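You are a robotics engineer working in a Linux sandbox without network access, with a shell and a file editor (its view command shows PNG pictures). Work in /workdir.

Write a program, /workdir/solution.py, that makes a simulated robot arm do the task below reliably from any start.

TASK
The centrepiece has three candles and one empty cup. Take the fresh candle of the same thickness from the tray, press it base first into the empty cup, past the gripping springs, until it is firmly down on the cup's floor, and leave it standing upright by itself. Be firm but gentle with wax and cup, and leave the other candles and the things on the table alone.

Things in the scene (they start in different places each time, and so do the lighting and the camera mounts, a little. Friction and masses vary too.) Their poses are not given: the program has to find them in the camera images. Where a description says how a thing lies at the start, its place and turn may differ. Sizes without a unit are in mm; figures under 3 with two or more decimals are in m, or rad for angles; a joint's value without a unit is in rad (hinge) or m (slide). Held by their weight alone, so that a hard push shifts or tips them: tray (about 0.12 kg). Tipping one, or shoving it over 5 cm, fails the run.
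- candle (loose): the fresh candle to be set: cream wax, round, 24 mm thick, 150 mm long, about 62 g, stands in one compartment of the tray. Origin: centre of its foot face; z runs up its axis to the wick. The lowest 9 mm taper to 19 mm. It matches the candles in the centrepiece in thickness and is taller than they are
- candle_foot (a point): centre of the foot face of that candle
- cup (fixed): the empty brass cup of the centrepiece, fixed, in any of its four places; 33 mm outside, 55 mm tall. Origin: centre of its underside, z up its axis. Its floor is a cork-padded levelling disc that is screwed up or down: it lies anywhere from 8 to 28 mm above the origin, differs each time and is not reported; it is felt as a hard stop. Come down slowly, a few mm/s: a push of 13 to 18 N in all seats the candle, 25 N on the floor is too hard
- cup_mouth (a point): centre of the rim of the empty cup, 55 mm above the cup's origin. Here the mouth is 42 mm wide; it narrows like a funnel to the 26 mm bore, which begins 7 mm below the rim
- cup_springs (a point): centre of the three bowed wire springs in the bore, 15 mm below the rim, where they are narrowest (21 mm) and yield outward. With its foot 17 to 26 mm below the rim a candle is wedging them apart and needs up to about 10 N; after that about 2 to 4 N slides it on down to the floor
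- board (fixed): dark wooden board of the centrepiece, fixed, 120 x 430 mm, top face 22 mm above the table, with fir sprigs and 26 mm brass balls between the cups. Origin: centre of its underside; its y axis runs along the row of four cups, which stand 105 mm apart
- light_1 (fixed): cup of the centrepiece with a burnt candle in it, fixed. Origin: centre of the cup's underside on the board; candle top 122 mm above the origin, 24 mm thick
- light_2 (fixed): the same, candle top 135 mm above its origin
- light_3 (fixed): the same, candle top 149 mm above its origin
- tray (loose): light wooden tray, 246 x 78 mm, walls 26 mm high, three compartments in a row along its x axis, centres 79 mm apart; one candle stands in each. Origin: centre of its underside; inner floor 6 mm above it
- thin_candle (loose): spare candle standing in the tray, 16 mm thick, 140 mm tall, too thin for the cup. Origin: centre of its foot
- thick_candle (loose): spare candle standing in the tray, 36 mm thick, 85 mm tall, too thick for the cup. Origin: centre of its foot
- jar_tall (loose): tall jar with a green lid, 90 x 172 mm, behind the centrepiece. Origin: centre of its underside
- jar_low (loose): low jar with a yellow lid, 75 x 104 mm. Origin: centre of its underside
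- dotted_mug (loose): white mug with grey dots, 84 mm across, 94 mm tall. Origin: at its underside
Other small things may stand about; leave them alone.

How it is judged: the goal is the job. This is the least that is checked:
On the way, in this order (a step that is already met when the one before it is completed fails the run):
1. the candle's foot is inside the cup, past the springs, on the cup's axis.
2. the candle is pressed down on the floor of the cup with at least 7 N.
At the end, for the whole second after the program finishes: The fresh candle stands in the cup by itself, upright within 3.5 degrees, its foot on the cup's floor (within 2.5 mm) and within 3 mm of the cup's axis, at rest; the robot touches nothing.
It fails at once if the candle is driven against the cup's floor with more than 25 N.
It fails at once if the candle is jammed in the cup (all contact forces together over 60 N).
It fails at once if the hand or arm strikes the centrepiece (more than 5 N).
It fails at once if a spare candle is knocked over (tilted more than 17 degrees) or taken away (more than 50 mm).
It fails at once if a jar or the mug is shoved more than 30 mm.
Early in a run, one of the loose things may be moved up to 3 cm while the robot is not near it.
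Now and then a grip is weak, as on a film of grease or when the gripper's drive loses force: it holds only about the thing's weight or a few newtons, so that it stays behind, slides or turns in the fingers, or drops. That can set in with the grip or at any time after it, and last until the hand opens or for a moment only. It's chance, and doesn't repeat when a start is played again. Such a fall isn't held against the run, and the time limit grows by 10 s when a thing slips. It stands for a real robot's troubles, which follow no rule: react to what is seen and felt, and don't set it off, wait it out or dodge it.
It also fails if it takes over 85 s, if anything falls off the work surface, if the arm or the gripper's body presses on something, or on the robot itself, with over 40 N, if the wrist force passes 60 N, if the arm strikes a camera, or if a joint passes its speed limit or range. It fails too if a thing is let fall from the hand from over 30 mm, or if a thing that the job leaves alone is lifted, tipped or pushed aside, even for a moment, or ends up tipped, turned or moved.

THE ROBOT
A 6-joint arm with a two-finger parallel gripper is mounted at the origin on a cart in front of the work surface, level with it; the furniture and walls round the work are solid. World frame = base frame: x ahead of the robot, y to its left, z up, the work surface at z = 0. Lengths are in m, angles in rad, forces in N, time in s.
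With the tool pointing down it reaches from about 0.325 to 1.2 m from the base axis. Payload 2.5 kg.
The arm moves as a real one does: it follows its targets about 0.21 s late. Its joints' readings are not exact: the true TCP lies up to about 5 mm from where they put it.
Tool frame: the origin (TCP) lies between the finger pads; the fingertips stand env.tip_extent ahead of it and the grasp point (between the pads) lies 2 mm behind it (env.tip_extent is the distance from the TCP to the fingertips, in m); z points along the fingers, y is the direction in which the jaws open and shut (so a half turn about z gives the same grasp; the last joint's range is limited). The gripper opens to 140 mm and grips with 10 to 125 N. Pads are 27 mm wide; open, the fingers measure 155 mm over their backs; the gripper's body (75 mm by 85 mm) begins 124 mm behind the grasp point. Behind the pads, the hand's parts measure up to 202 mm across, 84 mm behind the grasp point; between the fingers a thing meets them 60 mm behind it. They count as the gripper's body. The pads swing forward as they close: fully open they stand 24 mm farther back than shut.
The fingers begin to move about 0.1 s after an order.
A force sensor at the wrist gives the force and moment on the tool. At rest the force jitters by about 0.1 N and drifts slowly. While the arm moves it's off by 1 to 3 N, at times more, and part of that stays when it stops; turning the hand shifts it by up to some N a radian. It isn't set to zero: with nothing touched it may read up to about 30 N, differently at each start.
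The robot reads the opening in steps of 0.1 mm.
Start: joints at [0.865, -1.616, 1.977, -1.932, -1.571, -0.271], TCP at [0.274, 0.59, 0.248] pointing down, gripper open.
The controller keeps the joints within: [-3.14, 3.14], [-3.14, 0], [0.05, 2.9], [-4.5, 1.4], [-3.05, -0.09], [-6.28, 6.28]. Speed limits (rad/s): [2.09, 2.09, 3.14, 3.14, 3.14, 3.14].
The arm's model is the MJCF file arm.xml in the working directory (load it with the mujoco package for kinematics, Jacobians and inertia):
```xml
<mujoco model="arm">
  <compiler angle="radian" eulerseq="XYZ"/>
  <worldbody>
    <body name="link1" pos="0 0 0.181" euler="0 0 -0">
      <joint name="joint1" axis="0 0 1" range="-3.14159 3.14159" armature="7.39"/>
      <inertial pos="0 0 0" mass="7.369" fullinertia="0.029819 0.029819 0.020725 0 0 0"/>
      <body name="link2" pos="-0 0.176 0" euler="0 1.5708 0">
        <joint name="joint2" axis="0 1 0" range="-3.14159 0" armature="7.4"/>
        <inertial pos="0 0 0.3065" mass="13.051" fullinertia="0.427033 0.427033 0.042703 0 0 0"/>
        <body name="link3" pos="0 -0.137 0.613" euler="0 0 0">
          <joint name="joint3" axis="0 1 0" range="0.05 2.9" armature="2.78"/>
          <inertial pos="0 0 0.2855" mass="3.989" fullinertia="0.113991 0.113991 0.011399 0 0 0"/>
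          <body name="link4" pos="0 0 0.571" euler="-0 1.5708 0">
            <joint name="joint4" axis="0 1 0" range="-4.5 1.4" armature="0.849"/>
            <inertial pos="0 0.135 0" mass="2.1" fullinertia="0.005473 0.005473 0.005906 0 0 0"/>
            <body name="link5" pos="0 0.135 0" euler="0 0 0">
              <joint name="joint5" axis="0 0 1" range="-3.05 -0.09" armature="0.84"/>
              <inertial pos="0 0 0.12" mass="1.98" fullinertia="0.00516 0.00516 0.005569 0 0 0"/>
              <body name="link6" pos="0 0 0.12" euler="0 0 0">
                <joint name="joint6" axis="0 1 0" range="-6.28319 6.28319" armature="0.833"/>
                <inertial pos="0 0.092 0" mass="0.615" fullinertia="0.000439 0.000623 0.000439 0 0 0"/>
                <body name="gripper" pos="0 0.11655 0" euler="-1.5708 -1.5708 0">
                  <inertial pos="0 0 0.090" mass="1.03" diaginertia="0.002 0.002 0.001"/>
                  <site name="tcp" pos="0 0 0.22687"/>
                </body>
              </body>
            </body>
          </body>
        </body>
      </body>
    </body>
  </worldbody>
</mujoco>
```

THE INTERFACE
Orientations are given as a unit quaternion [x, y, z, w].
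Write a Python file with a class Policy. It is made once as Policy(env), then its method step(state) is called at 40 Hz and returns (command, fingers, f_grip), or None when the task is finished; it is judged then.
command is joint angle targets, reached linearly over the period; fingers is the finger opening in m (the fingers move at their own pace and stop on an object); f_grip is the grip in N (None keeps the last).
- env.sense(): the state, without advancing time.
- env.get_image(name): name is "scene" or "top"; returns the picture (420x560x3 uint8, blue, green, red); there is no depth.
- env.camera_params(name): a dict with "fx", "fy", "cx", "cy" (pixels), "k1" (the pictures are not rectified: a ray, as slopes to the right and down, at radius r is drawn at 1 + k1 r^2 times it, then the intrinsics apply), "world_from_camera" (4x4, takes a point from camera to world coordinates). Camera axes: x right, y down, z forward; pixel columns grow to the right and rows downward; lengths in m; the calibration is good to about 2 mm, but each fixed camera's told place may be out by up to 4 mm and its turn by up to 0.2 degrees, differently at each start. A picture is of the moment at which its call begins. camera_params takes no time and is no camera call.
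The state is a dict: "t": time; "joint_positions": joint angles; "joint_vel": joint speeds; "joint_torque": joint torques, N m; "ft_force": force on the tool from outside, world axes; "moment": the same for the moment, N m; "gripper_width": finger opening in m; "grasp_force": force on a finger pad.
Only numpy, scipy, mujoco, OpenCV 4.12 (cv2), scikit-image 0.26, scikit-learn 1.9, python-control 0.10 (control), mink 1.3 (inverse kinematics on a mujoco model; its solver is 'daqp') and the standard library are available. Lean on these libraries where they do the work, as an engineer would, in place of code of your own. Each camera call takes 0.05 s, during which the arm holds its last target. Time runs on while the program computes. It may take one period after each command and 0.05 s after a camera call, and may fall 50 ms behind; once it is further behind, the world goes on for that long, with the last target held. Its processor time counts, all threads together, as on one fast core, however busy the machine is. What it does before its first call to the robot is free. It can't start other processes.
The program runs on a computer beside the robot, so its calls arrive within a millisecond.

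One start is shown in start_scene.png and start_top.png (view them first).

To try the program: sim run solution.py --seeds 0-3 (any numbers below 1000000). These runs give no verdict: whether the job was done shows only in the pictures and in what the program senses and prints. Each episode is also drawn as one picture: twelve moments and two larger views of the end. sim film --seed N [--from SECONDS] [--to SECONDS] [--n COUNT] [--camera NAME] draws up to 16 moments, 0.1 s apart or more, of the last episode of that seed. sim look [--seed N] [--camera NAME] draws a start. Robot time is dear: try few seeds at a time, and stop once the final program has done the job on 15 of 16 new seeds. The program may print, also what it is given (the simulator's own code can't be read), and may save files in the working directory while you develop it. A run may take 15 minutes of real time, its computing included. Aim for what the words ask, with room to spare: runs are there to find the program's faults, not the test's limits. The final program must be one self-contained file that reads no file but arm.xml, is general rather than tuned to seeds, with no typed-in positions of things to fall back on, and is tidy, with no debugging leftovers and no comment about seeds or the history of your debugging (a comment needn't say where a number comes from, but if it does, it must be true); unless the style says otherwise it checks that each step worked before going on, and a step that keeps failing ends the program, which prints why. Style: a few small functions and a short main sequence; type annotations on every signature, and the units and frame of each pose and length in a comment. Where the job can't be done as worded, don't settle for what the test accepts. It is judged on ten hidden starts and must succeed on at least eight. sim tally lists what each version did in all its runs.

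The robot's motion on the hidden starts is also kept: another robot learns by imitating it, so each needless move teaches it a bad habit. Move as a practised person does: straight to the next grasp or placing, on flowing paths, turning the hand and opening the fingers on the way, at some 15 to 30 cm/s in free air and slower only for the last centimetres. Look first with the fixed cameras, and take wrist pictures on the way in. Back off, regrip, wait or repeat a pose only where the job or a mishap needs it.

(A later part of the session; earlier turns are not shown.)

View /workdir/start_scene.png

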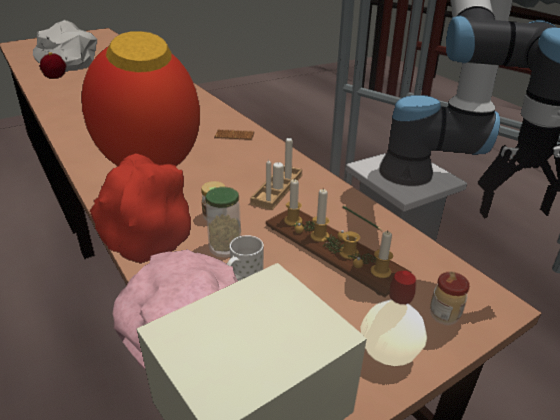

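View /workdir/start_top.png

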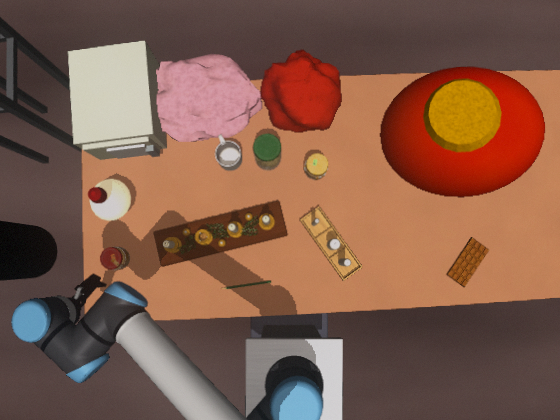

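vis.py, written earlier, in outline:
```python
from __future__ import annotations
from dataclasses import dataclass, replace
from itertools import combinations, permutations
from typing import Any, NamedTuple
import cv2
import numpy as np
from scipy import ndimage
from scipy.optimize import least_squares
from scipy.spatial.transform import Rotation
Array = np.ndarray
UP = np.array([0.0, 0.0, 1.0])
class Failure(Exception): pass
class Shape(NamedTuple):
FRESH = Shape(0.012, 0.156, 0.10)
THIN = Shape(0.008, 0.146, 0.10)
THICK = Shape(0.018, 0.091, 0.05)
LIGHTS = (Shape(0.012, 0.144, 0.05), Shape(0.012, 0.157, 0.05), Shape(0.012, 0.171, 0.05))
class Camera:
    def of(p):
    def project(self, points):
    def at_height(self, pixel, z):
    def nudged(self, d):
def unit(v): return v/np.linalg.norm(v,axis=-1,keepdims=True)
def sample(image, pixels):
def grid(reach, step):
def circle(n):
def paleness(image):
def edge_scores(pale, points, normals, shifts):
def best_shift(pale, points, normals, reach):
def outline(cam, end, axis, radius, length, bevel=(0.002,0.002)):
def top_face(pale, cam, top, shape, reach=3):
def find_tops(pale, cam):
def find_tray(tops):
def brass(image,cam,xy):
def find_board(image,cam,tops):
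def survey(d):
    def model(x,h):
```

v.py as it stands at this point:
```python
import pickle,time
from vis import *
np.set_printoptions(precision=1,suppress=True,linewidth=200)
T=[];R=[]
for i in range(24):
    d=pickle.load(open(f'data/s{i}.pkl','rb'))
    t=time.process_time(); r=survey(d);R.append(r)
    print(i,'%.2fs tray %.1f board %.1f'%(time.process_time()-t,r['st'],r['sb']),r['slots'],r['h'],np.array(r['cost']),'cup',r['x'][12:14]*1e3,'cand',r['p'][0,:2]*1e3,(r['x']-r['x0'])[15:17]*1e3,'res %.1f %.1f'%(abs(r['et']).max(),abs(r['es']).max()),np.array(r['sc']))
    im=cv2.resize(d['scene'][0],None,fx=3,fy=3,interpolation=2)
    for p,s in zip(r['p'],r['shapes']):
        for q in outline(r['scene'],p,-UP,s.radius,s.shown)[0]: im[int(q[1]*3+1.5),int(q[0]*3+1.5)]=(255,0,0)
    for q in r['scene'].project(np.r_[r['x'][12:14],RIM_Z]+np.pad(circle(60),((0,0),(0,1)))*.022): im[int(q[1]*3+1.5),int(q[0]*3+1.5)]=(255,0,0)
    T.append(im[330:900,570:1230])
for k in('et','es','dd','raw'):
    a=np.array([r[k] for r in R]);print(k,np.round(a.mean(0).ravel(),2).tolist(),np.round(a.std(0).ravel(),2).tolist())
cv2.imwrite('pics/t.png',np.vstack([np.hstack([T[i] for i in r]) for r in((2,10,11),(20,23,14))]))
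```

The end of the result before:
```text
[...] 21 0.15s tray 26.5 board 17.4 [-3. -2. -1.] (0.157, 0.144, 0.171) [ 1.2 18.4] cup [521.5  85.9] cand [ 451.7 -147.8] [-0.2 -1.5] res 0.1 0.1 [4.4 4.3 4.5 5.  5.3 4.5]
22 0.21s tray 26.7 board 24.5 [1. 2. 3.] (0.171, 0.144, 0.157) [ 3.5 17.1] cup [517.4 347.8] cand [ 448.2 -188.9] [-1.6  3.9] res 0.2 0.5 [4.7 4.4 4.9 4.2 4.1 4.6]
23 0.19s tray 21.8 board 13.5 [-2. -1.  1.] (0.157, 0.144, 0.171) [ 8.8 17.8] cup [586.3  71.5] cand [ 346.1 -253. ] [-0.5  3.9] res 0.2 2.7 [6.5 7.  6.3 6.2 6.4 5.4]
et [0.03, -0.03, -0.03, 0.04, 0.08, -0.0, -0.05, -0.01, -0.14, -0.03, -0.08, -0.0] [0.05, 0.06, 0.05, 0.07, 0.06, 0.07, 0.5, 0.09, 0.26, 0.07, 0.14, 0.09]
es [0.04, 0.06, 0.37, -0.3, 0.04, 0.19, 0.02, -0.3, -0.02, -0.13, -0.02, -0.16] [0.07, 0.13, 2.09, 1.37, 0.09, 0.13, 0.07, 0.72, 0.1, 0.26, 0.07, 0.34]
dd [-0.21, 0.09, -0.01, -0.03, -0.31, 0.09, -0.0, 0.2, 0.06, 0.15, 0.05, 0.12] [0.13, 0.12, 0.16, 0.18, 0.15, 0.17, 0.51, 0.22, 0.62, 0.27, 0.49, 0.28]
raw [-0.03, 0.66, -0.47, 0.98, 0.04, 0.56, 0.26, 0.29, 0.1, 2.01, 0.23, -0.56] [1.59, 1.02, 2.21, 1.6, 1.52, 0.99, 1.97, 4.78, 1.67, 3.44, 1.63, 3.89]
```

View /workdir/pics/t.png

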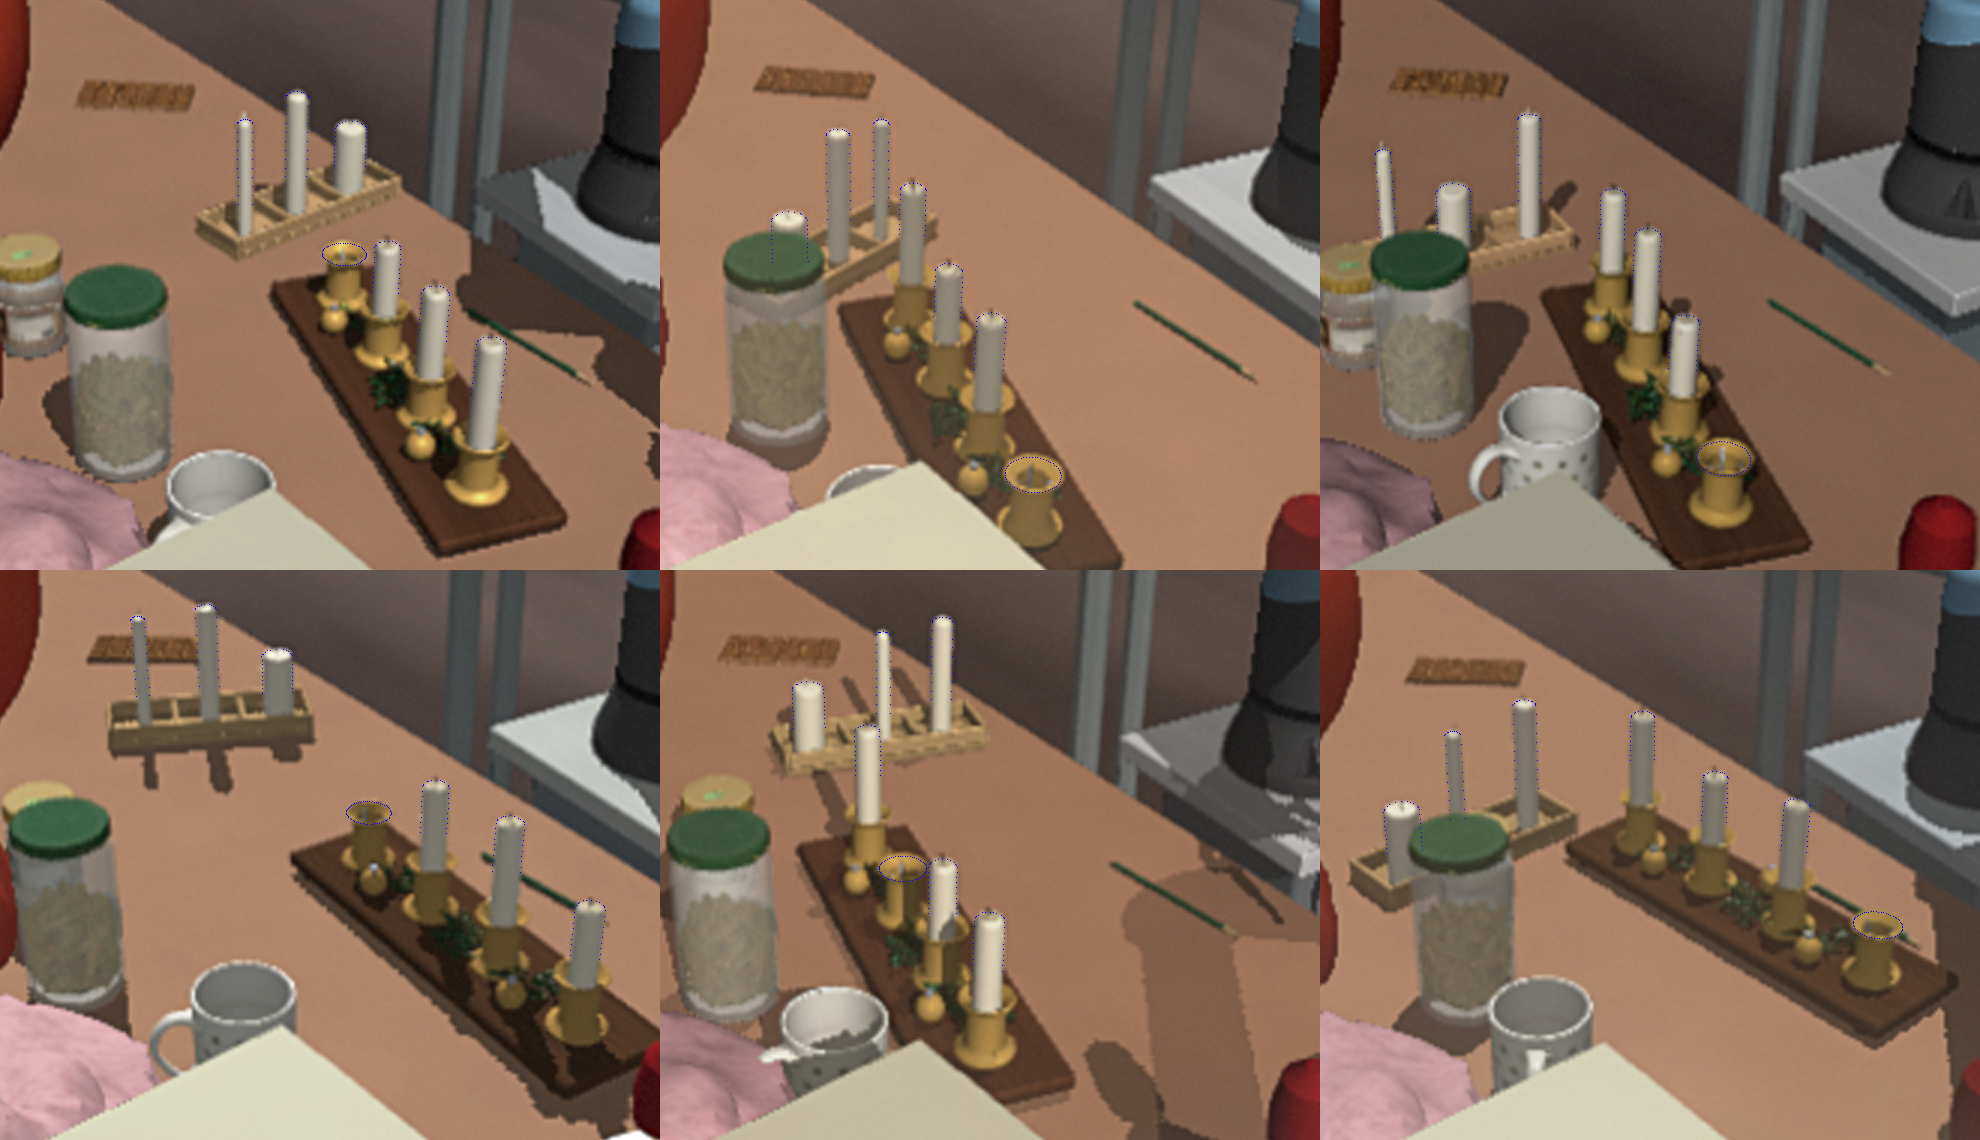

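```bash
cd /workdir; cat > mot.py <<'E'
import mujoco, mink, pickle
DT=0.025
def progress(t, duration, ramp):
    def ramped(t):
        u=np.clip(t,0,ramp)
        return u/2-ramp/(2*np.pi)*np.sin(np.pi*u/ramp)+max(t-ramp,0)
    return (ramped(t)-ramped(t-duration+ramp))/(duration-ramp)
class Arm:
    def __init__(s,state):
        s.model=mujoco.MjModel.from_xml_path('arm.xml')
        s.cfg=mink.Configuration(s.model,np.array(state['joint_positions'])); s.meas=mink.Configuration(s.model)
        s.task=mink.FrameTask('tcp','site',1.0,0.5)
        s.state=state; s.position,s.rotation=s.pose(); s.opening=0.14; s.grip=40
    def pose(s):
        s.meas.update(np.array(s.state['joint_positions'])); T=s.meas.get_transform_frame_to_world('tcp','site')
        return T.translation().copy(),Rotation.from_matrix(T.rotation().as_matrix())
    def command(s):
        s.task.set_target(mink.SE3.from_rotation_and_translation(mink.SO3.from_matrix(s.rotation.as_matrix()),s.position))
        for _ in range(2): s.cfg.integrate_inplace(mink.solve_ik(s.cfg,[s.task],DT,'daqp',1e-8),DT)
        return s.cfg.q,s.opening,s.grip
def glide(arm,points,rot=None,ramp=0.6,look=None):
    p0,r0,t0=arm.position,arm.rotation,arm.state['t']
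    legs=np.diff([p0,*points],axis=0); dur=np.maximum(np.linalg.norm(legs,axis=1)/0.28,ramp)+ramp
    st=np.r_[0,np.cumsum(dur-ramp)[:-1]]; turn=((rot or r0)*r0.inv()).as_rotvec() if rot is None else (rot*r0.inv()).as_rotvec()
    k=dur.argmax(); t=0
    while t<st[-1]+dur[-1]:
        t=arm.state['t']-t0+DT
        arm.position=p0+sum(l*progress(t-a,d,ramp) for l,a,d in zip(legs,st,dur))
        arm.rotation=Rotation.from_rotvec(turn*progress(t-st[k],dur[k],ramp))*r0
        yield
def wait(T):
    for _ in range(round(T/DT)): yield
class Policy:
    def __init__(s,env):
        s.env=env; s.log=[]; s.ims={}
        s.d={n:(env.get_image(n),env.camera_params(n)) for n in('top','scene')}
        s.r=survey(s.d); s.arm=Arm(env.sense()); s.g=s.run(); s.ph='go'
    def snap(s,k,ns=('scene',)):
        for n in ns: s.ims[k,n]=(s.env.get_image(n),s.arm.pose()[0])
        s.arm.state=s.env.sense()
    def run(s):
        a=s.arm; p=s.r['p']; c=p[0]; cup=np.r_[s.r['x'][12:14],RIM_Z]
        row=unit((p[1]-p[2])*[1,1,0]); row*=np.sign(row@a.rotation.as_matrix()[:,0])
        print(a.rotation.as_matrix().round(2),row)
        R=Rotation.from_matrix(np.c_[row,np.cross(-UP,row),-UP]); a.opening=0.06
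        g=c-UP*0.03; H=g[2]-0.006
        for _ in glide(a,[g+UP*0.11,g],R):
            d=np.linalg.norm((a.position-g)[:2])
            if d<0.3 and ('a','top') not in s.ims: s.snap('a',('top',))
            if d<0.08 and ('b','scene') not in s.ims: s.snap('b')
            yield
        yield from wait(0.1); s.ph='close'; a.opening=0
        yield from wait(1.0); s.snap('c'); s.ph='carry'
        yield from glide(a,[g+UP*0.22,np.r_[cup[:2],g[2]+0.22],cup+UP*(H+0.012)],R)
        yield from wait(0.5); s.snap('d',('scene','top')); s.ph='press'
        f0=np.array(a.state['ft_force'])
        while True:
            f=a.state['ft_force']-f0
            if f[2]>14 or a.position[2]-H<0.02: break
            lat=f[:2]*max(0,1-0.7/np.linalg.norm(f[:2]+1e-9))
            a.position=a.position+DT*np.r_[np.clip(lat*0.001,-.004,.004),-np.clip((15-f[2])*0.0005,0.001,0.005)]
            yield
        s.ph='hold'; yield from wait(0.5); s.snap('e'); s.ph='open'; a.opening=0.06
        yield from wait(0.8); s.ph='up'
        yield from glide(a,[a.position+UP*0.09],R); yield from wait(0.3); s.snap('f')
    def step(s,st):
        s.arm.state=st
        s.log.append((s.ph,st,s.arm.position.copy(),s.arm.pose()[0]))
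        try: next(s.g)
        except StopIteration:
            pickle.dump((s.d,s.log,s.ims),open('data/run.pkl','wb')); return None
        return s.arm.command()
E
cat vis.py mot.py > dev0.py
for s in 0 1 2; do sim run dev0.py --seeds $s; mv data/run.pkl data/r$s.pkl; done; python3 -c "import matplotlib"
```

```text
seed 0: ran (24.97 s, 0.23 s of it while the program computed)
  peaks (forces smoothed over 0.04 s; joint_speed as a share of its limit): {'wrist_N': 19.46, 'joint_speed': 0.34}
  printed:
    [[ 0.42  0.91 -0.  ]
     [ 0.91 -0.42 -0.  ]
     [-0.   -0.   -1.  ]] [ 0.9271581   0.37467034 -0.        ]
seed 0 drawn, picture: /workdir/pics/film_25_0.png
1 run
seed 1: ran (27.92 s, 0.22 s of it while the program computed)
  peaks (forces smoothed over 0.04 s; joint_speed as a share of its limit): {'wrist_N': 20.75, 'joint_speed': 0.46}
  printed:
    [[ 0.42  0.91 -0.  ]
     [ 0.91 -0.42  0.  ]
     [ 0.   -0.   -1.  ]] [0.991571   0.12956449 0.        ]
seed 1 drawn, picture: /workdir/pics/film_26_1.png
1 run
seed 2: ran (23.88 s, 0.23 s of it while the program computed)
  peaks (forces smoothed over 0.04 s; joint_speed as a share of its limit): {'wrist_N': 21.02, 'joint_speed': 0.41}
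  printed:
    [[ 0.42  0.91  0.  ]
     [ 0.91 -0.42  0.  ]
     [ 0.    0.   -1.  ]] [0.98291027 0.18408528 0.        ]
seed 2 drawn, picture: /workdir/pics/film_27_2.png
1 run
```

View /workdir/pics/film_25_0.png

```bash
cd /workdir; cat > pl.py <<'E'
import pickle,numpy as np,sys,matplotlib.pyplot as P
ids=sys.argv[1:]
f,A=P.subplots(len(ids),4,figsize=(22,4.3*len(ids)),squeeze=False)
for a,i in zip(A,ids):
    d,L,ims=pickle.load(open(f'data/r{i}.pkl','rb'))
    ph=np.array([l[0] for l in L]);g=lambda k:np.array([l[1][k] for l in L]);t=g('t');F=g('ft_force');c=np.array([l[2] for l in L]);m=np.array([l[3] for l in L])
    k=np.argmax(ph=='press')
    a[0].plot(t[:k+20],(F-F[0])[:k+20]);a[1].plot(t[k:],F[k:]-F[k]);a[1].plot(t[k:],(g('moment')[k:]-g('moment')[k])[:,:2]*3,':')
    a[2].plot(t[k:],(c[k:]-c[k])*[1e3,1e3,1e2]);a[2].plot(t[k:],(m[k:]-c[k])*[1e3,1e3,1e2],':')
    a[3].plot(t,g('gripper_width')*1e3,t,g('grasp_force'),t,g('joint_vel')[:,0]*100)
    for x in a:x.grid()
P.tight_layout();P.savefig('pics/t.png',dpi=90)
E
python3 pl.py 0 1 2
```

View /workdir/pics/t.png

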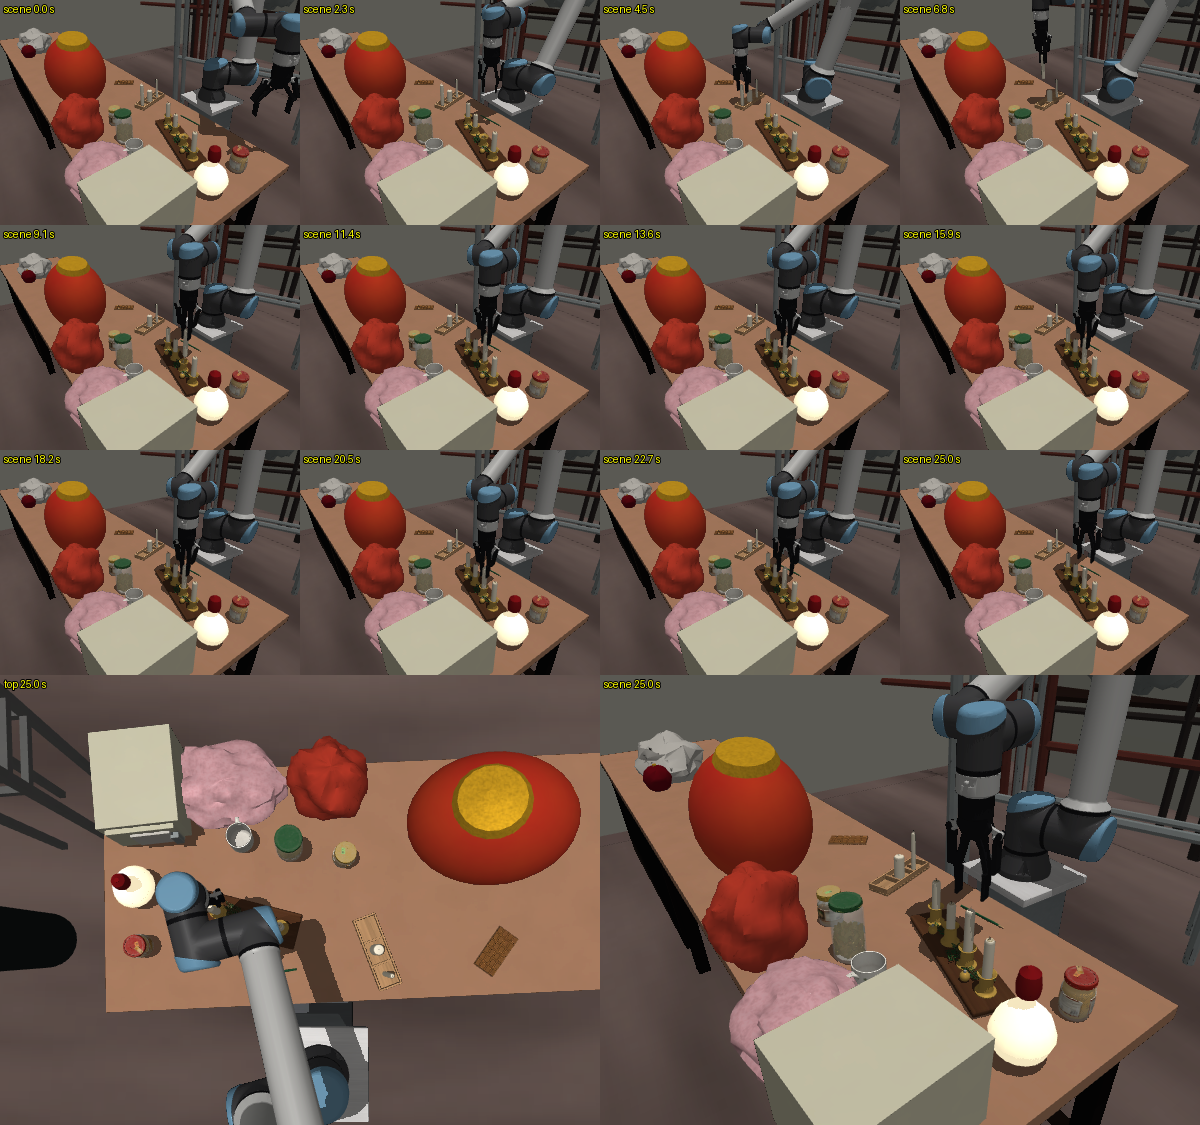

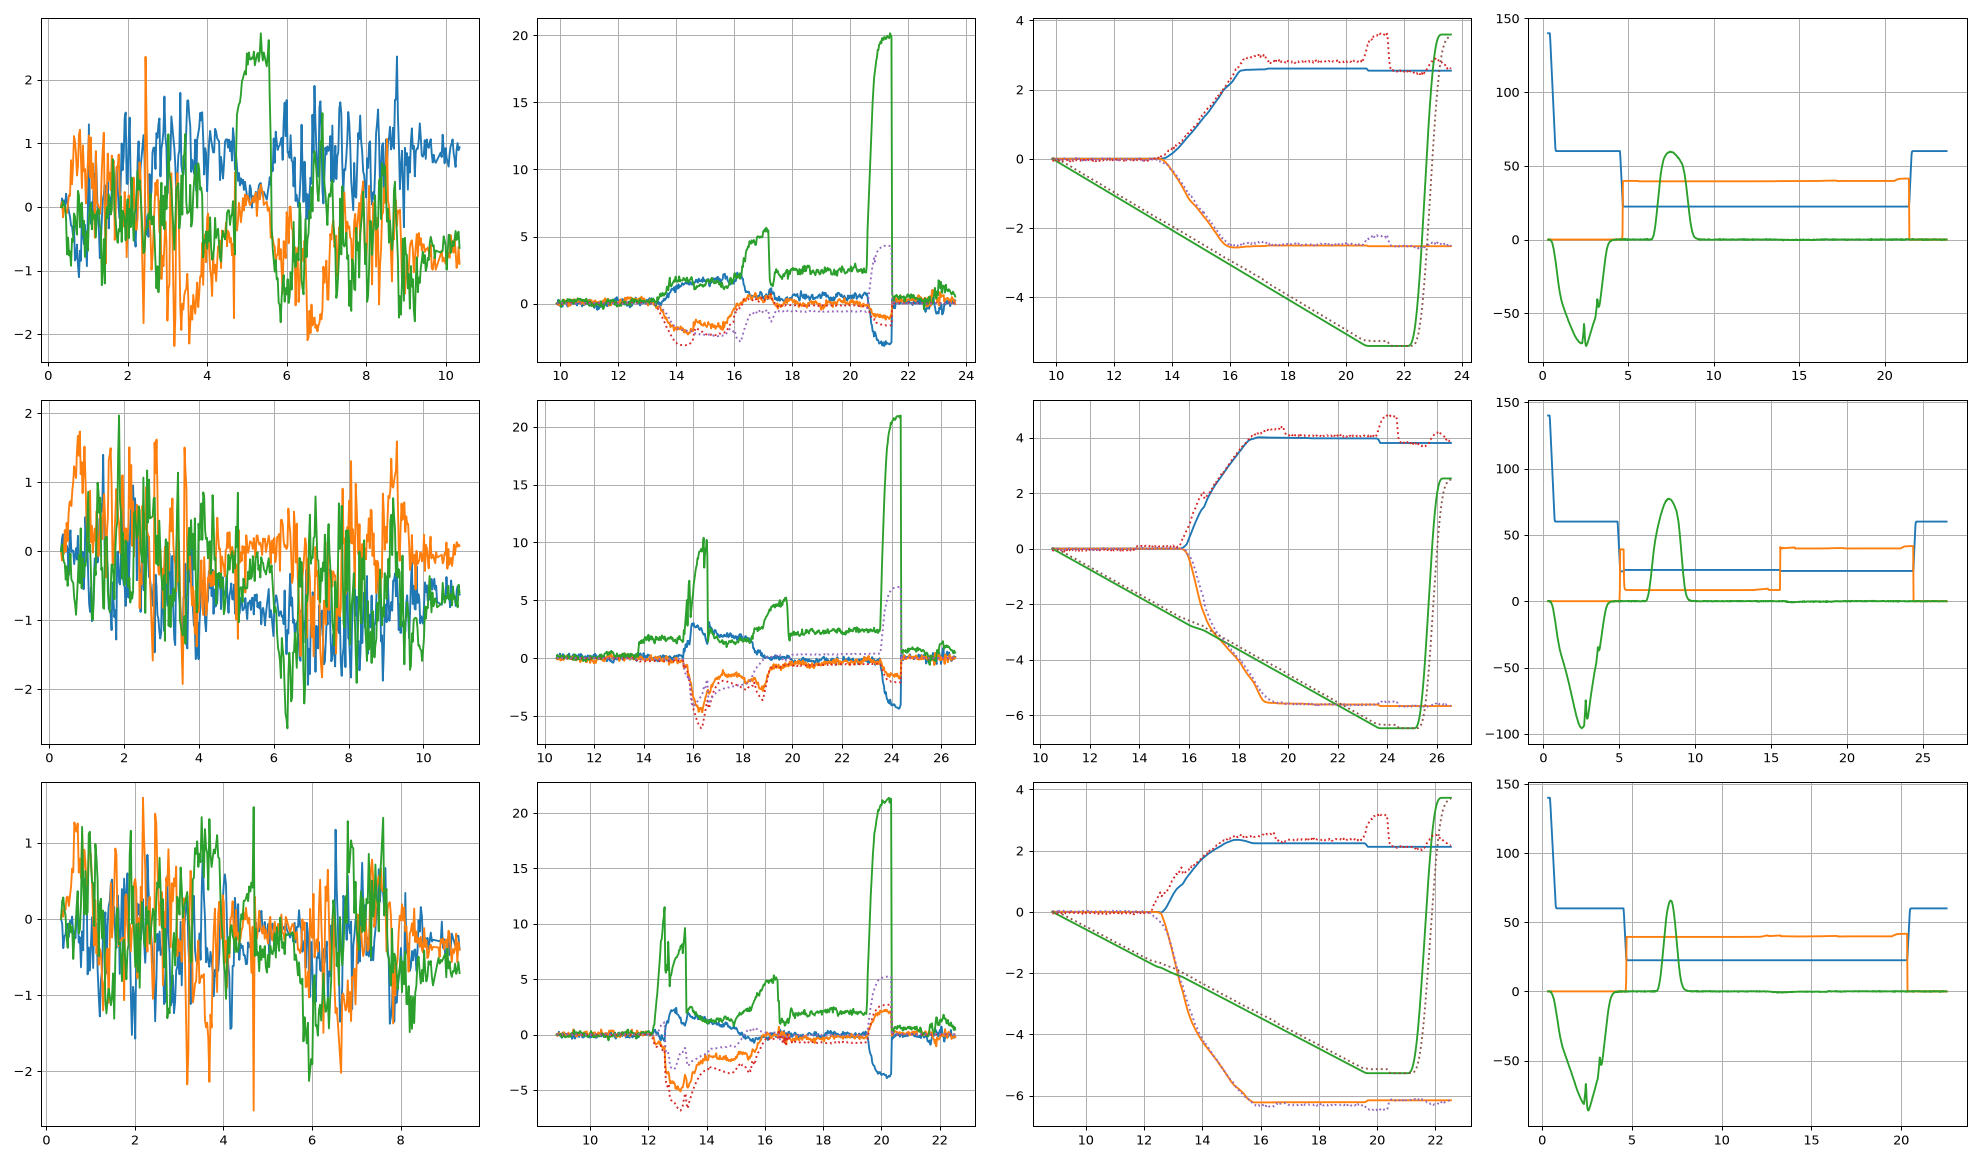

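```bash
cd /workdir; cat > v2.py <<'E'
import pickle,sys
from vis import *
np.set_printoptions(precision=1,suppress=True,linewidth=200)
T=[]
for i in sys.argv[1:]:
    d,L,ims=pickle.load(open(f'data/r{i}.pkl','rb')); r=survey(d); cam=r['scene']; cup=np.r_[r['x'][12:14],RIM_Z]
    im,p=ims['d','scene']; foot=p-UP*0.12
    sh,sc=best_shift(paleness(np.float32(im)),*outline(cam,foot,UP,0.012,0.07,(0.0025,0.009)),10)
    fin=[l[2] for l in L if l[0]=='press'][-20]
    print(i,'shift',sh,round(sc,1),'vision corr',(foot-cam.at_height(cam.project(foot)+sh,foot[2]))*1e3,'felt',(fin-p)[:2]*1e3,'floor',(fin[2]-.12)*1e3)
    for k,n in (('a','top'),('b','scene')):
        sh,sc=best_shift(paleness(np.float32(ims[k,n][0])),*outline(r[n],r['p'][0],-UP,0.012,0.1),12);print('  ',k,sh,sc)
    top=cup*[1,1,0]+UP*([l[2] for l in L if l[0]=='hold'][0][2]+0.03)
    print('   end',best_shift(paleness(np.float32(ims['f','scene'][0])),*outline(cam,top,-UP,0.012,0.08),12))
    row=[]
    for k,c in (('b',r['p'][0]),('c',r['p'][0]-UP*.03),('d',cup+UP*.07),('e',cup+UP*.07),('f',cup+UP*.07)):
        row.append(cv2.resize(cv2.getRectSubPix(ims[k,'scene'][0],(70,110),tuple(cam.project(c))),None,fx=5,fy=5,interpolation=2))
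    T.append(np.hstack(row))
    print('   close',[(round(l[1]['gripper_width']*1e3,1),round(l[1]['grasp_force'])) for l in L if l[0]=='close'][:22])
    k=[l[0] for l in L].index('hold'); print('   fz',np.array([l[1]['ft_force'][2]-L[k-20][1]['ft_force'][2] for l in L[k-10:k+15]]))
cv2.imwrite('pics/t.png',np.vstack(T))
E
python3 v2.py 0 1 2
```

View /workdir/pics/t.png

```text
0 shift [ 1.7 -0.7] 5.4 vision corr [ 5.2 -0.1  0. ] felt [ 2.7 -2.5] floor 36.7714268046615
   a [-0.2  0. ] 7.118841648101807
   b [0. 0.] 4.878176689147949
   end (array([0.5, 0.7]), 4.57838249206543)
   close [(60.0, 0), (60.0, 0), (60.0, 0), (60.0, 0), (55.9, 0), (50.1, 0), (43.9, 0), (37.6, 0), (31.3, 0), (25.2, 3), (22.3, 40), (22.3, 40), (22.3, 40), (22.3, 40), (22.3, 40), (22.3, 40), (22.3, 40), (22.3, 40), (22.3, 40), (22.3, 40), (22.3, 40), (22.3, 40)]
   fz [-0.2  0.4  3.   4.4  5.9  7.2  8.6 10.  11.5 12.5 13.4 14.3 14.7 15.2 15.6 15.8 16.4 16.4 16.8 16.8 17.  16.9 17.3 17.2 17.1]
1 shift [ 2.7 -0.7] 5.0 vision corr [ 8.3 -1.1  0. ] felt [ 4.  -5.6] floor 26.240729764433812
   a [-0.2  0.2] 6.971741199493408
   b [0. 0.] 5.220257759094238
   end (array([-0.8, -3.2]), 4.889714241027832)
   close [(60.0, 0), (60.0, 0), (60.0, 0), (60.0, 0), (55.9, 0), (50.1, 0), (43.9, 0), (37.6, 0), (31.3, 0), (25.3, 8), (22.5, 39), (22.5, 39), (22.5, 39), (22.5, 39), (22.5, 39), (22.5, 39), (22.5, 39), (22.5, 39), (22.5, 39), (22.5, 39), (23.2, 17), (23.4, 11)]
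   fz [-0.1 -0.   0.3  2.   4.2  6.   7.6  9.2 10.6 12.  13.1 14.2 15.1 15.9 16.2 16.8 17.1 17.4 17.5 18.  17.9 18.  18.2 18.2 18.4]
2 shift [2.3 0. ] 5.9 vision corr [ 6.  -3.4  0. ] felt [ 2.3 -6.2] floor 38.18906480886836
   a [-0.2  0. ] 7.325634479522705
   b [-0.2 12. ] 4.755926132202148
   end (array([0.3, 6.2]), 4.96298885345459)
   close [(60.0, 0), (60.0, 0), (60.0, 0), (60.0, 0), (55.9, 0), (50.1, 0), (43.9, 0), (37.6, 0), (31.3, 0), (25.2, 8), (22.5, 39), (22.5, 39), (22.5, 39), (22.5, 39), (22.5, 39), (22.5, 39), (22.5, 39), (22.5, 39), (22.5, 39), (22.5, 39), (22.5, 39), (22.5, 39)]
   fz [-0.1 -0.2  0.9  3.7  5.2  7.1  8.7 10.4 11.7 13.  14.3 15.1 16.1 16.4 16.9 17.4 17.7 18.2 18.2 18.4 18.6 18.7 18.7 19.1 19. ]
```

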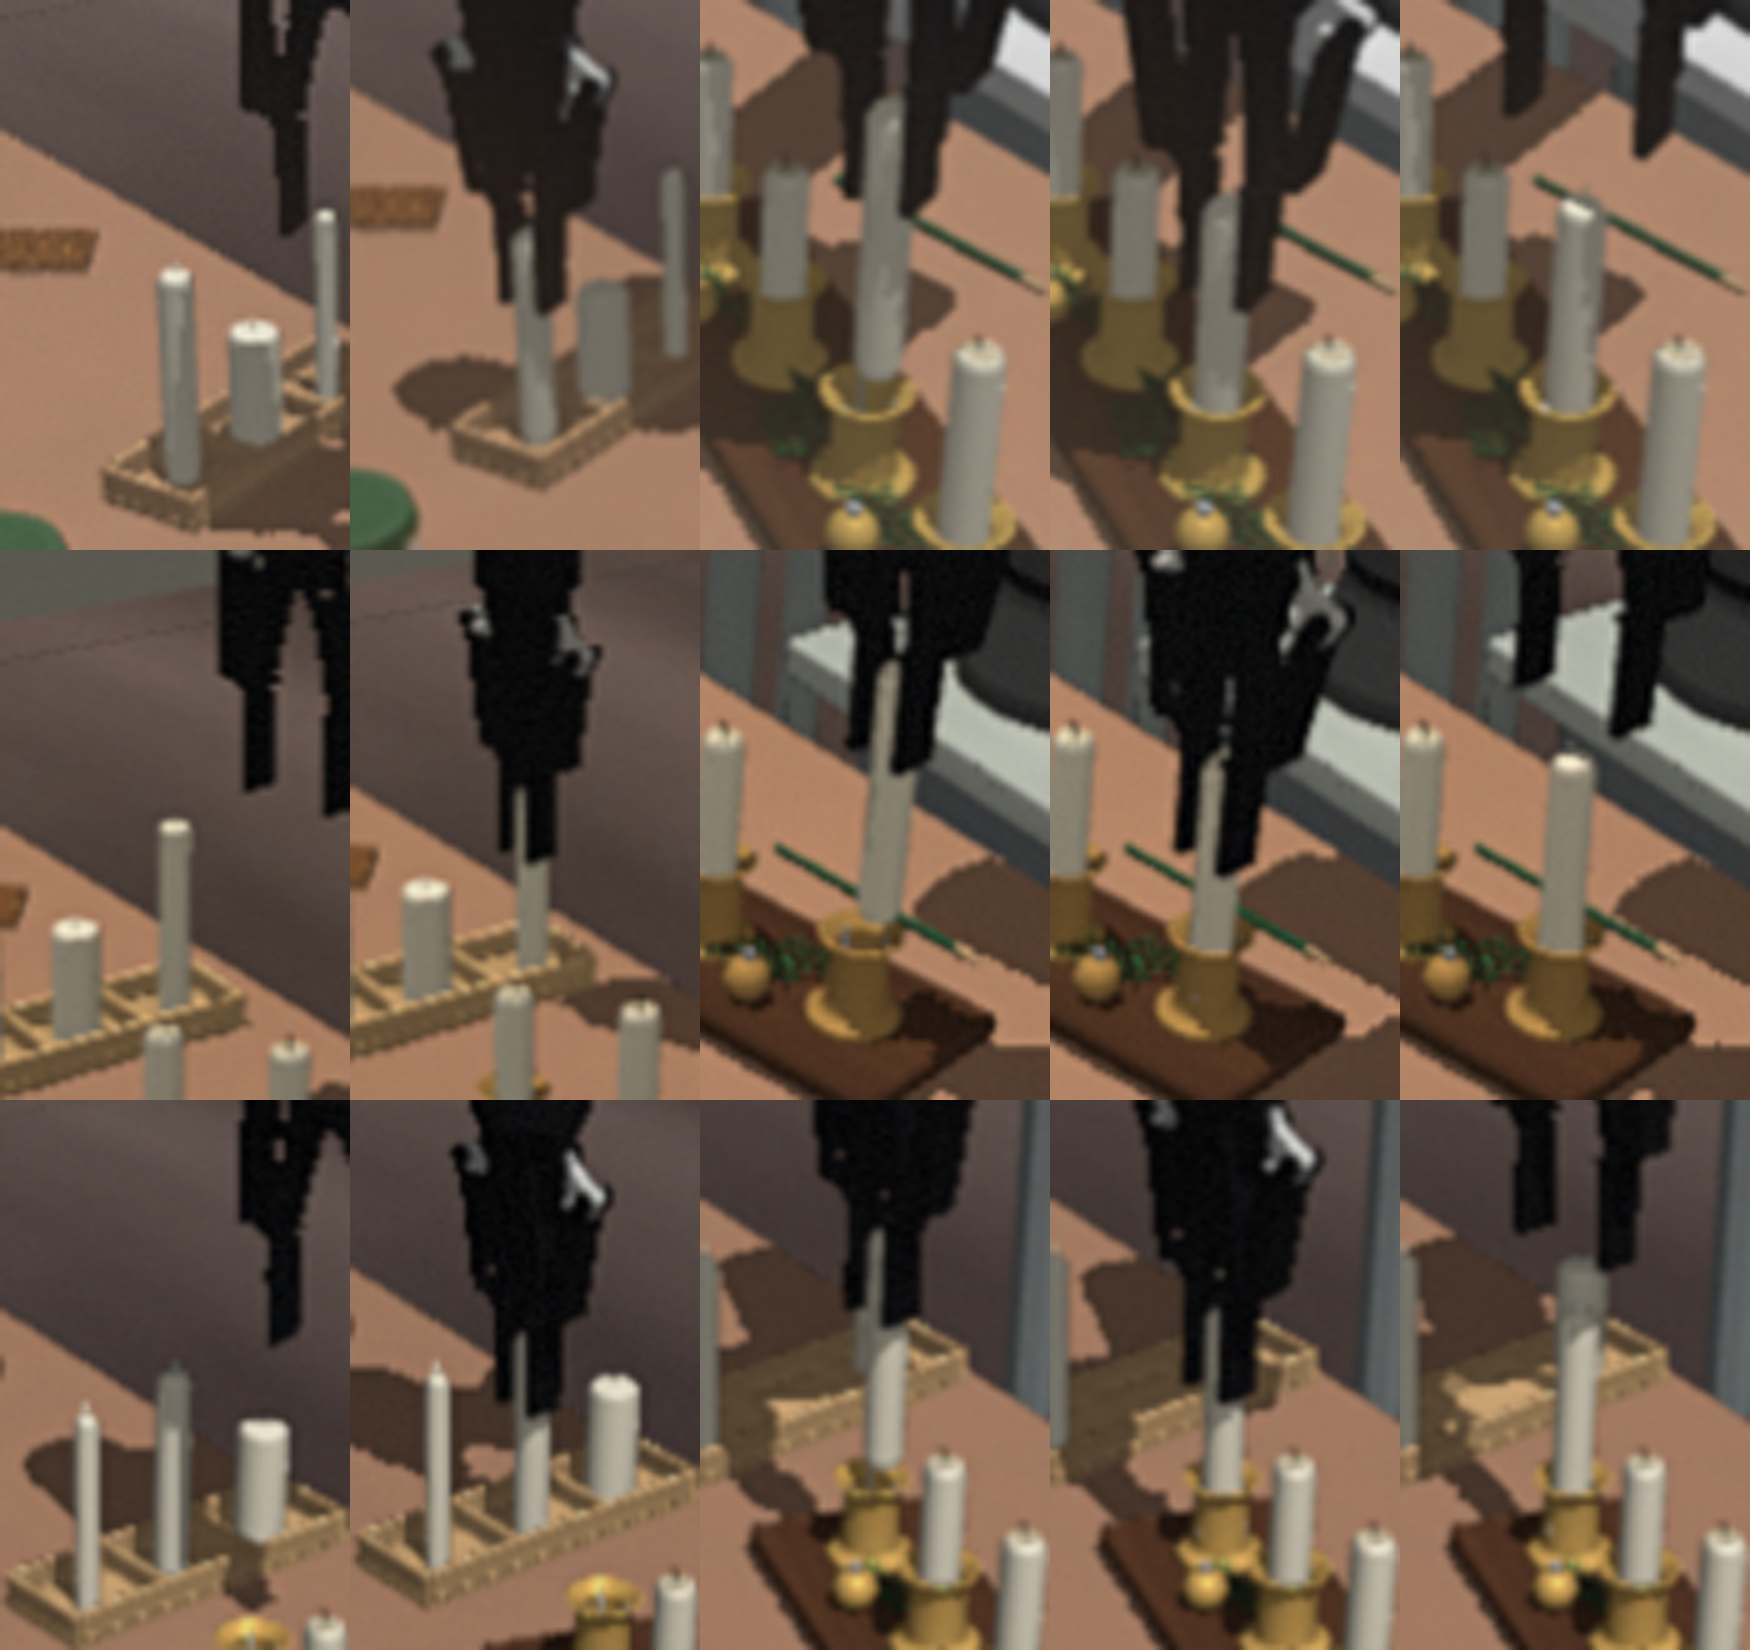

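```bash
cd /workdir; cat > v3.py <<'E'
import pickle,sys,vis
from vis import *
np.set_printoptions(precision=1,suppress=True,linewidth=200)
for i in range(3):
    d,L,ims=pickle.load(open(f'data/r{i}.pkl','rb')); r=survey(d); cam=r['scene']; cup=np.r_[r['x'][12:14],RIM_Z]
    im,p=ims['d','scene']; foot=p-UP*0.12; fin=[l[2] for l in L if l[0]=='press'][-20]
    s=unit((cup-cam.position)[:2]);B=np.array([[s[1],-s[0]],s])
    print(i,'felt',B@(fin-p)[:2]*1e3)
    for c in (None,60,20,5):
        f=paleness if c is None else lambda im:255*im.min(-1)/(im.max(-1)+c)
        sh,sc=best_shift(f(np.float32(im)),*outline(cam,foot,UP,0.012,0.07,(0.0025,0.009)),10)
        top=cup*[1,1,0]+UP*([l[2] for l in L if l[0]=='hold'][0][2]+0.03)
        print('  ',c,B@(foot-cam.at_height(cam.project(foot)+sh,foot[2]))[:2]*1e3,round(sc,1),best_shift(f(np.float32(ims['b','scene'][0])),*outline(cam,r['p'][0],-UP,0.012,0.12),12),best_shift(f(np.float32(ims['f','scene'][0])),*outline(cam,top,-UP,0.012,0.1),12))
    k=[l[0] for l in L].index('hold'); W=L[k-60:k+20]; z=np.array([l[2][2] for l in W])*1e3; F=np.array([l[1]['ft_force'][2] for l in W])
    def m(x):
        zz=np.interp(np.arange(80)-x[3]/.025,np.arange(80),z); y=[zz[0]]
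        for a in zz[1:]: y.append(y[-1]+(a-y[-1])*(1-np.exp(-.025/x[2])))
        return (x[0]*np.maximum(x[1]-np.array(y),0)+x[4]-F)
    o=least_squares(m,[15,z[-1]+1.2,.12,.08,F[0]]);print('  k,z,tau,delay',o.x.round(3).tolist(),np.std(o.fun))
    k=[l[0] for l in L].index('press'); M=np.array([np.r_[l[1]['ft_force'],l[1]['moment']/.45] for l in L[k-20:k+120]]); print('  ',M[20:].std(0).round(2).tolist(),(M[:8].mean(0)-M[-20:].mean(0)).round(2).tolist())
for c in (None,60,20):
    if c: vis.paleness=lambda im:255*im.min(-1)/(im.max(-1)+c)
    R=[]
    for i in range(24):
        d=pickle.load(open(f'data/s{i}.pkl','rb')); f=vis.paleness; vis.paleness=paleness; r=survey(d); vis.paleness=f
        R.append([[best_shift(f(np.float32(d[n][0])),*outline(r[n],p,-UP,s.radius,s.shown),5)[0] for p,s in zip(r['p'],r['shapes'])] for n in('top','scene')])
    R=np.array(R); print(c,np.median(R,(0,2)).tolist(),R.std((0,2)).round(2).tolist(),(abs(R)>1).sum((0,2)).tolist())
E
python3 v3.py
```

```text
0 felt [-3.6  0.1]
   None [-4.  -3.4] 5.4 (array([0., 0.]), 4.995992183685303) (array([0.5, 1. ]), 4.753999710083008)
   60 [-4.  -3.4] 6.6 (array([0., 0.]), 5.540253639221191) (array([0.5, 0.2]), 5.7024827003479)
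   20 [-4.  -3.4] 7.2 (array([0., 0.]), 6.402604103088379) (array([0.5, 0. ]), 6.453315258026123)
   5 [-4.  -3.4] 7.3 (array([0. , 0.2]), 6.827261924743652) (array([0.5, 0. ]), 6.760006427764893)
  k,z,tau,delay [13.226, 156.107, 0.124, 0.016, -16.506] 0.17622771854952288
   [0.18, 0.16, 0.18, 0.01, 0.01, 0.01] [0.05, -0.17, -0.42, -0.01, 0.01, 0.0]
1 felt [-6.8  1.4]
   None [-6.9 -4.8] 5.0 (array([0., 0.]), 5.292141437530518) (array([-0.8, -3. ]), 4.963870048522949)
   60 [-6.9 -4. ] 5.9 (array([ 0. , -0.2]), 5.737572193145752) (array([-0.7, -3.3]), 5.203101634979248)
   20 [-6.9 -4. ] 6.9 (array([ 0. , -0.3]), 5.383115768432617) (array([-0.7, -2.7]), 4.80714225769043)
   5 [-6.9 -3.8] 7.3 (array([ 0. , -0.3]), 4.783239841461182) (array([-1.3,  4.5]), 4.8903727531433105)
  k,z,tau,delay [14.359, 145.462, 0.121, 0.03, -2.976] 0.11880975275984289
   [0.16, 0.17, 0.19, 0.01, 0.01, 0.01] [-0.08, -0.08, -0.75, -0.0, 0.01, -0.0]
2 felt [-5.4  3.9]
   None [-6.9 -0.5] 5.9 (array([0. , 1.2]), 4.734969139099121) (array([0.2, 3.2]), 4.899801731109619)
   60 [-6.9  0.5] 6.6 (array([-0.2,  1. ]), 5.887660026550293) (array([  0.8, -10. ]), 5.655138969421387)
   20 [-6.5  1.4] 7.3 (array([-0.2,  1. ]), 5.93446683883667) (array([  0.8, -10.3]), 5.886874675750732)
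   5 [-6.5  1.4] 7.6 (array([-0.2,  1.2]), 5.5334954261779785) (array([  0.8, -10.3]), 5.601961612701416)
  k,z,tau,delay [15.305, 157.416, 0.126, 0.014, -14.266] 0.1760527088375608
   [0.14, 0.16, 0.17, 0.01, 0.01, 0.01] [-0.02, 0.1, -0.48, 0.01, 0.0, 0.01]
None [[1.1102230246251565e-16, 1.1102230246251565e-16], [1.1102230246251565e-16, 1.1102230246251565e-16]] [[0.27, 0.13], [0.11, 0.33]] [[1, 0], [0, 2]]
60 [[1.1102230246251565e-16, 1.1102230246251565e-16], [1.1102230246251565e-16, 1.1102230246251565e-16]] [[0.29, 0.15], [0.1, 0.32]] [[2, 0], [0, 1]]
20 [[1.1102230246251565e-16, 1.1102230246251565e-16], [1.1102230246251565e-16, 1.1102230246251565e-16]] [[0.17, 0.14], [0.11, 0.29]] [[0, 0], [0, 1]]
```

```bash
cd /workdir; cat > v4.py <<'E'
import pickle,numpy as np
np.set_printoptions(precision=2,suppress=True,linewidth=200)
for i,(a,b) in ((1,(13.6,16.8)),(2,(12.0,13.5))):
    d,L,ims=pickle.load(open(f'data/r{i}.pkl','rb'))
    k=[l[0] for l in L].index('press'); W=np.array([np.r_[l[1]['ft_force'],-l[1]['moment'][1]/.45,l[1]['moment'][0]/.45] for l in L]); W-=W[k+60:k+100].mean(0)
    for j in range(k,len(L),4):
        if a<L[j][1]['t']<b: print(i,round(77-(L[j][3][2]-.12)*1e3,1),W[j:j+4].mean(0),(L[j][2]-L[k][2])[:2]*1e3,round(L[j][1]['grasp_force']))
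E
python3 v4.py
```

```text
1 3.2 [ 0.15 -0.04 -0.02  0.05 -0.11] [0. 0.] 8
1 3.7 [ 0.36  0.01  1.    0.06 -0.19] [0. 0.] 8
1 4.1 [ 0.09 -0.04  1.14  0.06 -0.21] [0. 0.] 8
1 4.5 [ 0.22 -0.16  1.4   0.06 -0.19] [0. 0.] 9
1 5.0 [ 0.14 -0.12  1.5   0.06 -0.2 ] [0. 0.] 9
1 5.5 [ 0.24 -0.08  1.52  0.06 -0.19] [0. 0.] 9
1 6.1 [-0.04 -0.01  1.51  0.06 -0.19] [0. 0.] 9
1 6.6 [-0.11 -0.06  1.22  0.06 -0.18] [0. 0.] 9
1 7.1 [-0.08 -0.02  1.49  0.05 -0.19] [0. 0.] 9
1 7.5 [ 0.11  0.05  1.44  0.06 -0.18] [0. 0.] 9
1 8.0 [ 0.12 -0.16  1.52  0.07 -0.18] [0. 0.] 9
1 8.5 [ 0.12 -0.17  1.48  0.06 -0.18] [0. 0.] 9
1 9.0 [ 0.    0.01  1.34  0.07 -0.18] [0. 0.] 8
1 9.6 [ 0.12 -0.22  1.49  0.07 -0.17] [0. 0.] 8
1 10.1 [-0.04 -0.34  1.52  0.07 -0.17] [0. 0.] 8
1 10.6 [ 0.   -0.15  1.27  0.06 -0.17] [0. 0.] 8
1 11.0 [ 0.2  -0.22  1.22  0.05 -0.16] [0. 0.] 8
1 11.5 [ 0.25 -0.32  1.48  0.07 -0.16] [0. 0.] 8
1 12.1 [ 0.19 -0.24  1.27  0.06 -0.16] [0. 0.] 8
1 12.5 [ 0.57 -0.61  1.93  0.54 -0.44] [0. 0.] 8
1 12.9 [ 1.23 -0.64  3.61  1.03 -0.71] [ 0.01 -0.01] 40
1 13.2 [ 1.43 -1.62  5.58  1.36 -1.47] [ 0.06 -0.04] 40
1 13.6 [ 2.67 -2.48  4.16  2.75 -2.5 ] [ 0.14 -0.14] 40
1 14.0 [ 2.88 -3.52  6.22  3.03 -3.35] [ 0.34 -0.33] 40
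1 14.3 [ 2.76 -4.1   7.79  2.85 -3.88] [ 0.57 -0.62] 40
1 14.7 [ 2.6  -4.43  8.76  2.64 -4.28] [ 0.8  -0.97] 40
1 15.1 [ 2.5  -4.51  9.06  2.38 -4.44] [ 1.01 -1.35] 40
1 15.4 [ 2.1  -3.96  8.96  2.   -3.84] [ 1.21 -1.73] 40
1 15.8 [ 1.47 -3.13  9.28  1.58 -2.98] [ 1.38 -2.06] 40
1 16.1 [ 2.67 -2.93  1.65  2.68 -3.06] [ 1.48 -2.3 ] 40
1 16.9 [ 2.55 -2.54  2.12  2.6  -2.61] [ 1.69 -2.54] 40
1 17.3 [ 2.29 -2.1   1.65  2.37 -2.11] [ 1.88 -2.73] 40
2 3.1 [ 0.1  -0.02  0.01  0.01 -0.06] [0. 0.] 39
2 3.7 [ 0.34 -0.5   0.97  0.11 -0.54] [0. 0.] 39
2 4.1 [ 0.21 -0.91  3.47 -0.03 -0.82] [ 0. -0.] 40
2 4.4 [-0.27 -0.86  6.93 -0.42 -0.81] [ 0. -0.] 40
2 4.6 [-0.25 -1.24  9.68 -0.67 -0.99] [-0.   -0.01] 40
2 4.8 [ 0.51 -2.73  7.29  0.57 -2.48] [-0.02 -0.04] 40
2 5.3 [ 1.48 -3.71  6.31  1.46 -3.56] [ 0.02 -0.23] 40
2 5.6 [ 2.16 -4.38  5.61  2.25 -4.39] [ 0.14 -0.51] 40
2 6.0 [ 2.22 -4.59  6.61  2.29 -4.55] [ 0.31 -0.86] 40
2 6.2 [ 2.01 -4.87  7.1   1.86 -4.86] [ 0.49 -1.23] 40
2 6.7 [ 1.47 -5.08  7.81  1.29 -5.04] [ 0.66 -1.62] 40
2 7.1 [ 1.03 -4.61  8.11  1.12 -4.59] [ 0.78 -2.02] 40
2 7.5 [ 1.24 -4.14  5.37  1.35 -4.35] [ 0.86 -2.39] 40
2 8.2 [ 1.9  -4.65  2.34  2.03 -4.59] [ 0.95 -2.71] 40
2 8.7 [ 1.62 -3.86  2.39  1.81 -3.94] [ 1.11 -3.09] 40
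```

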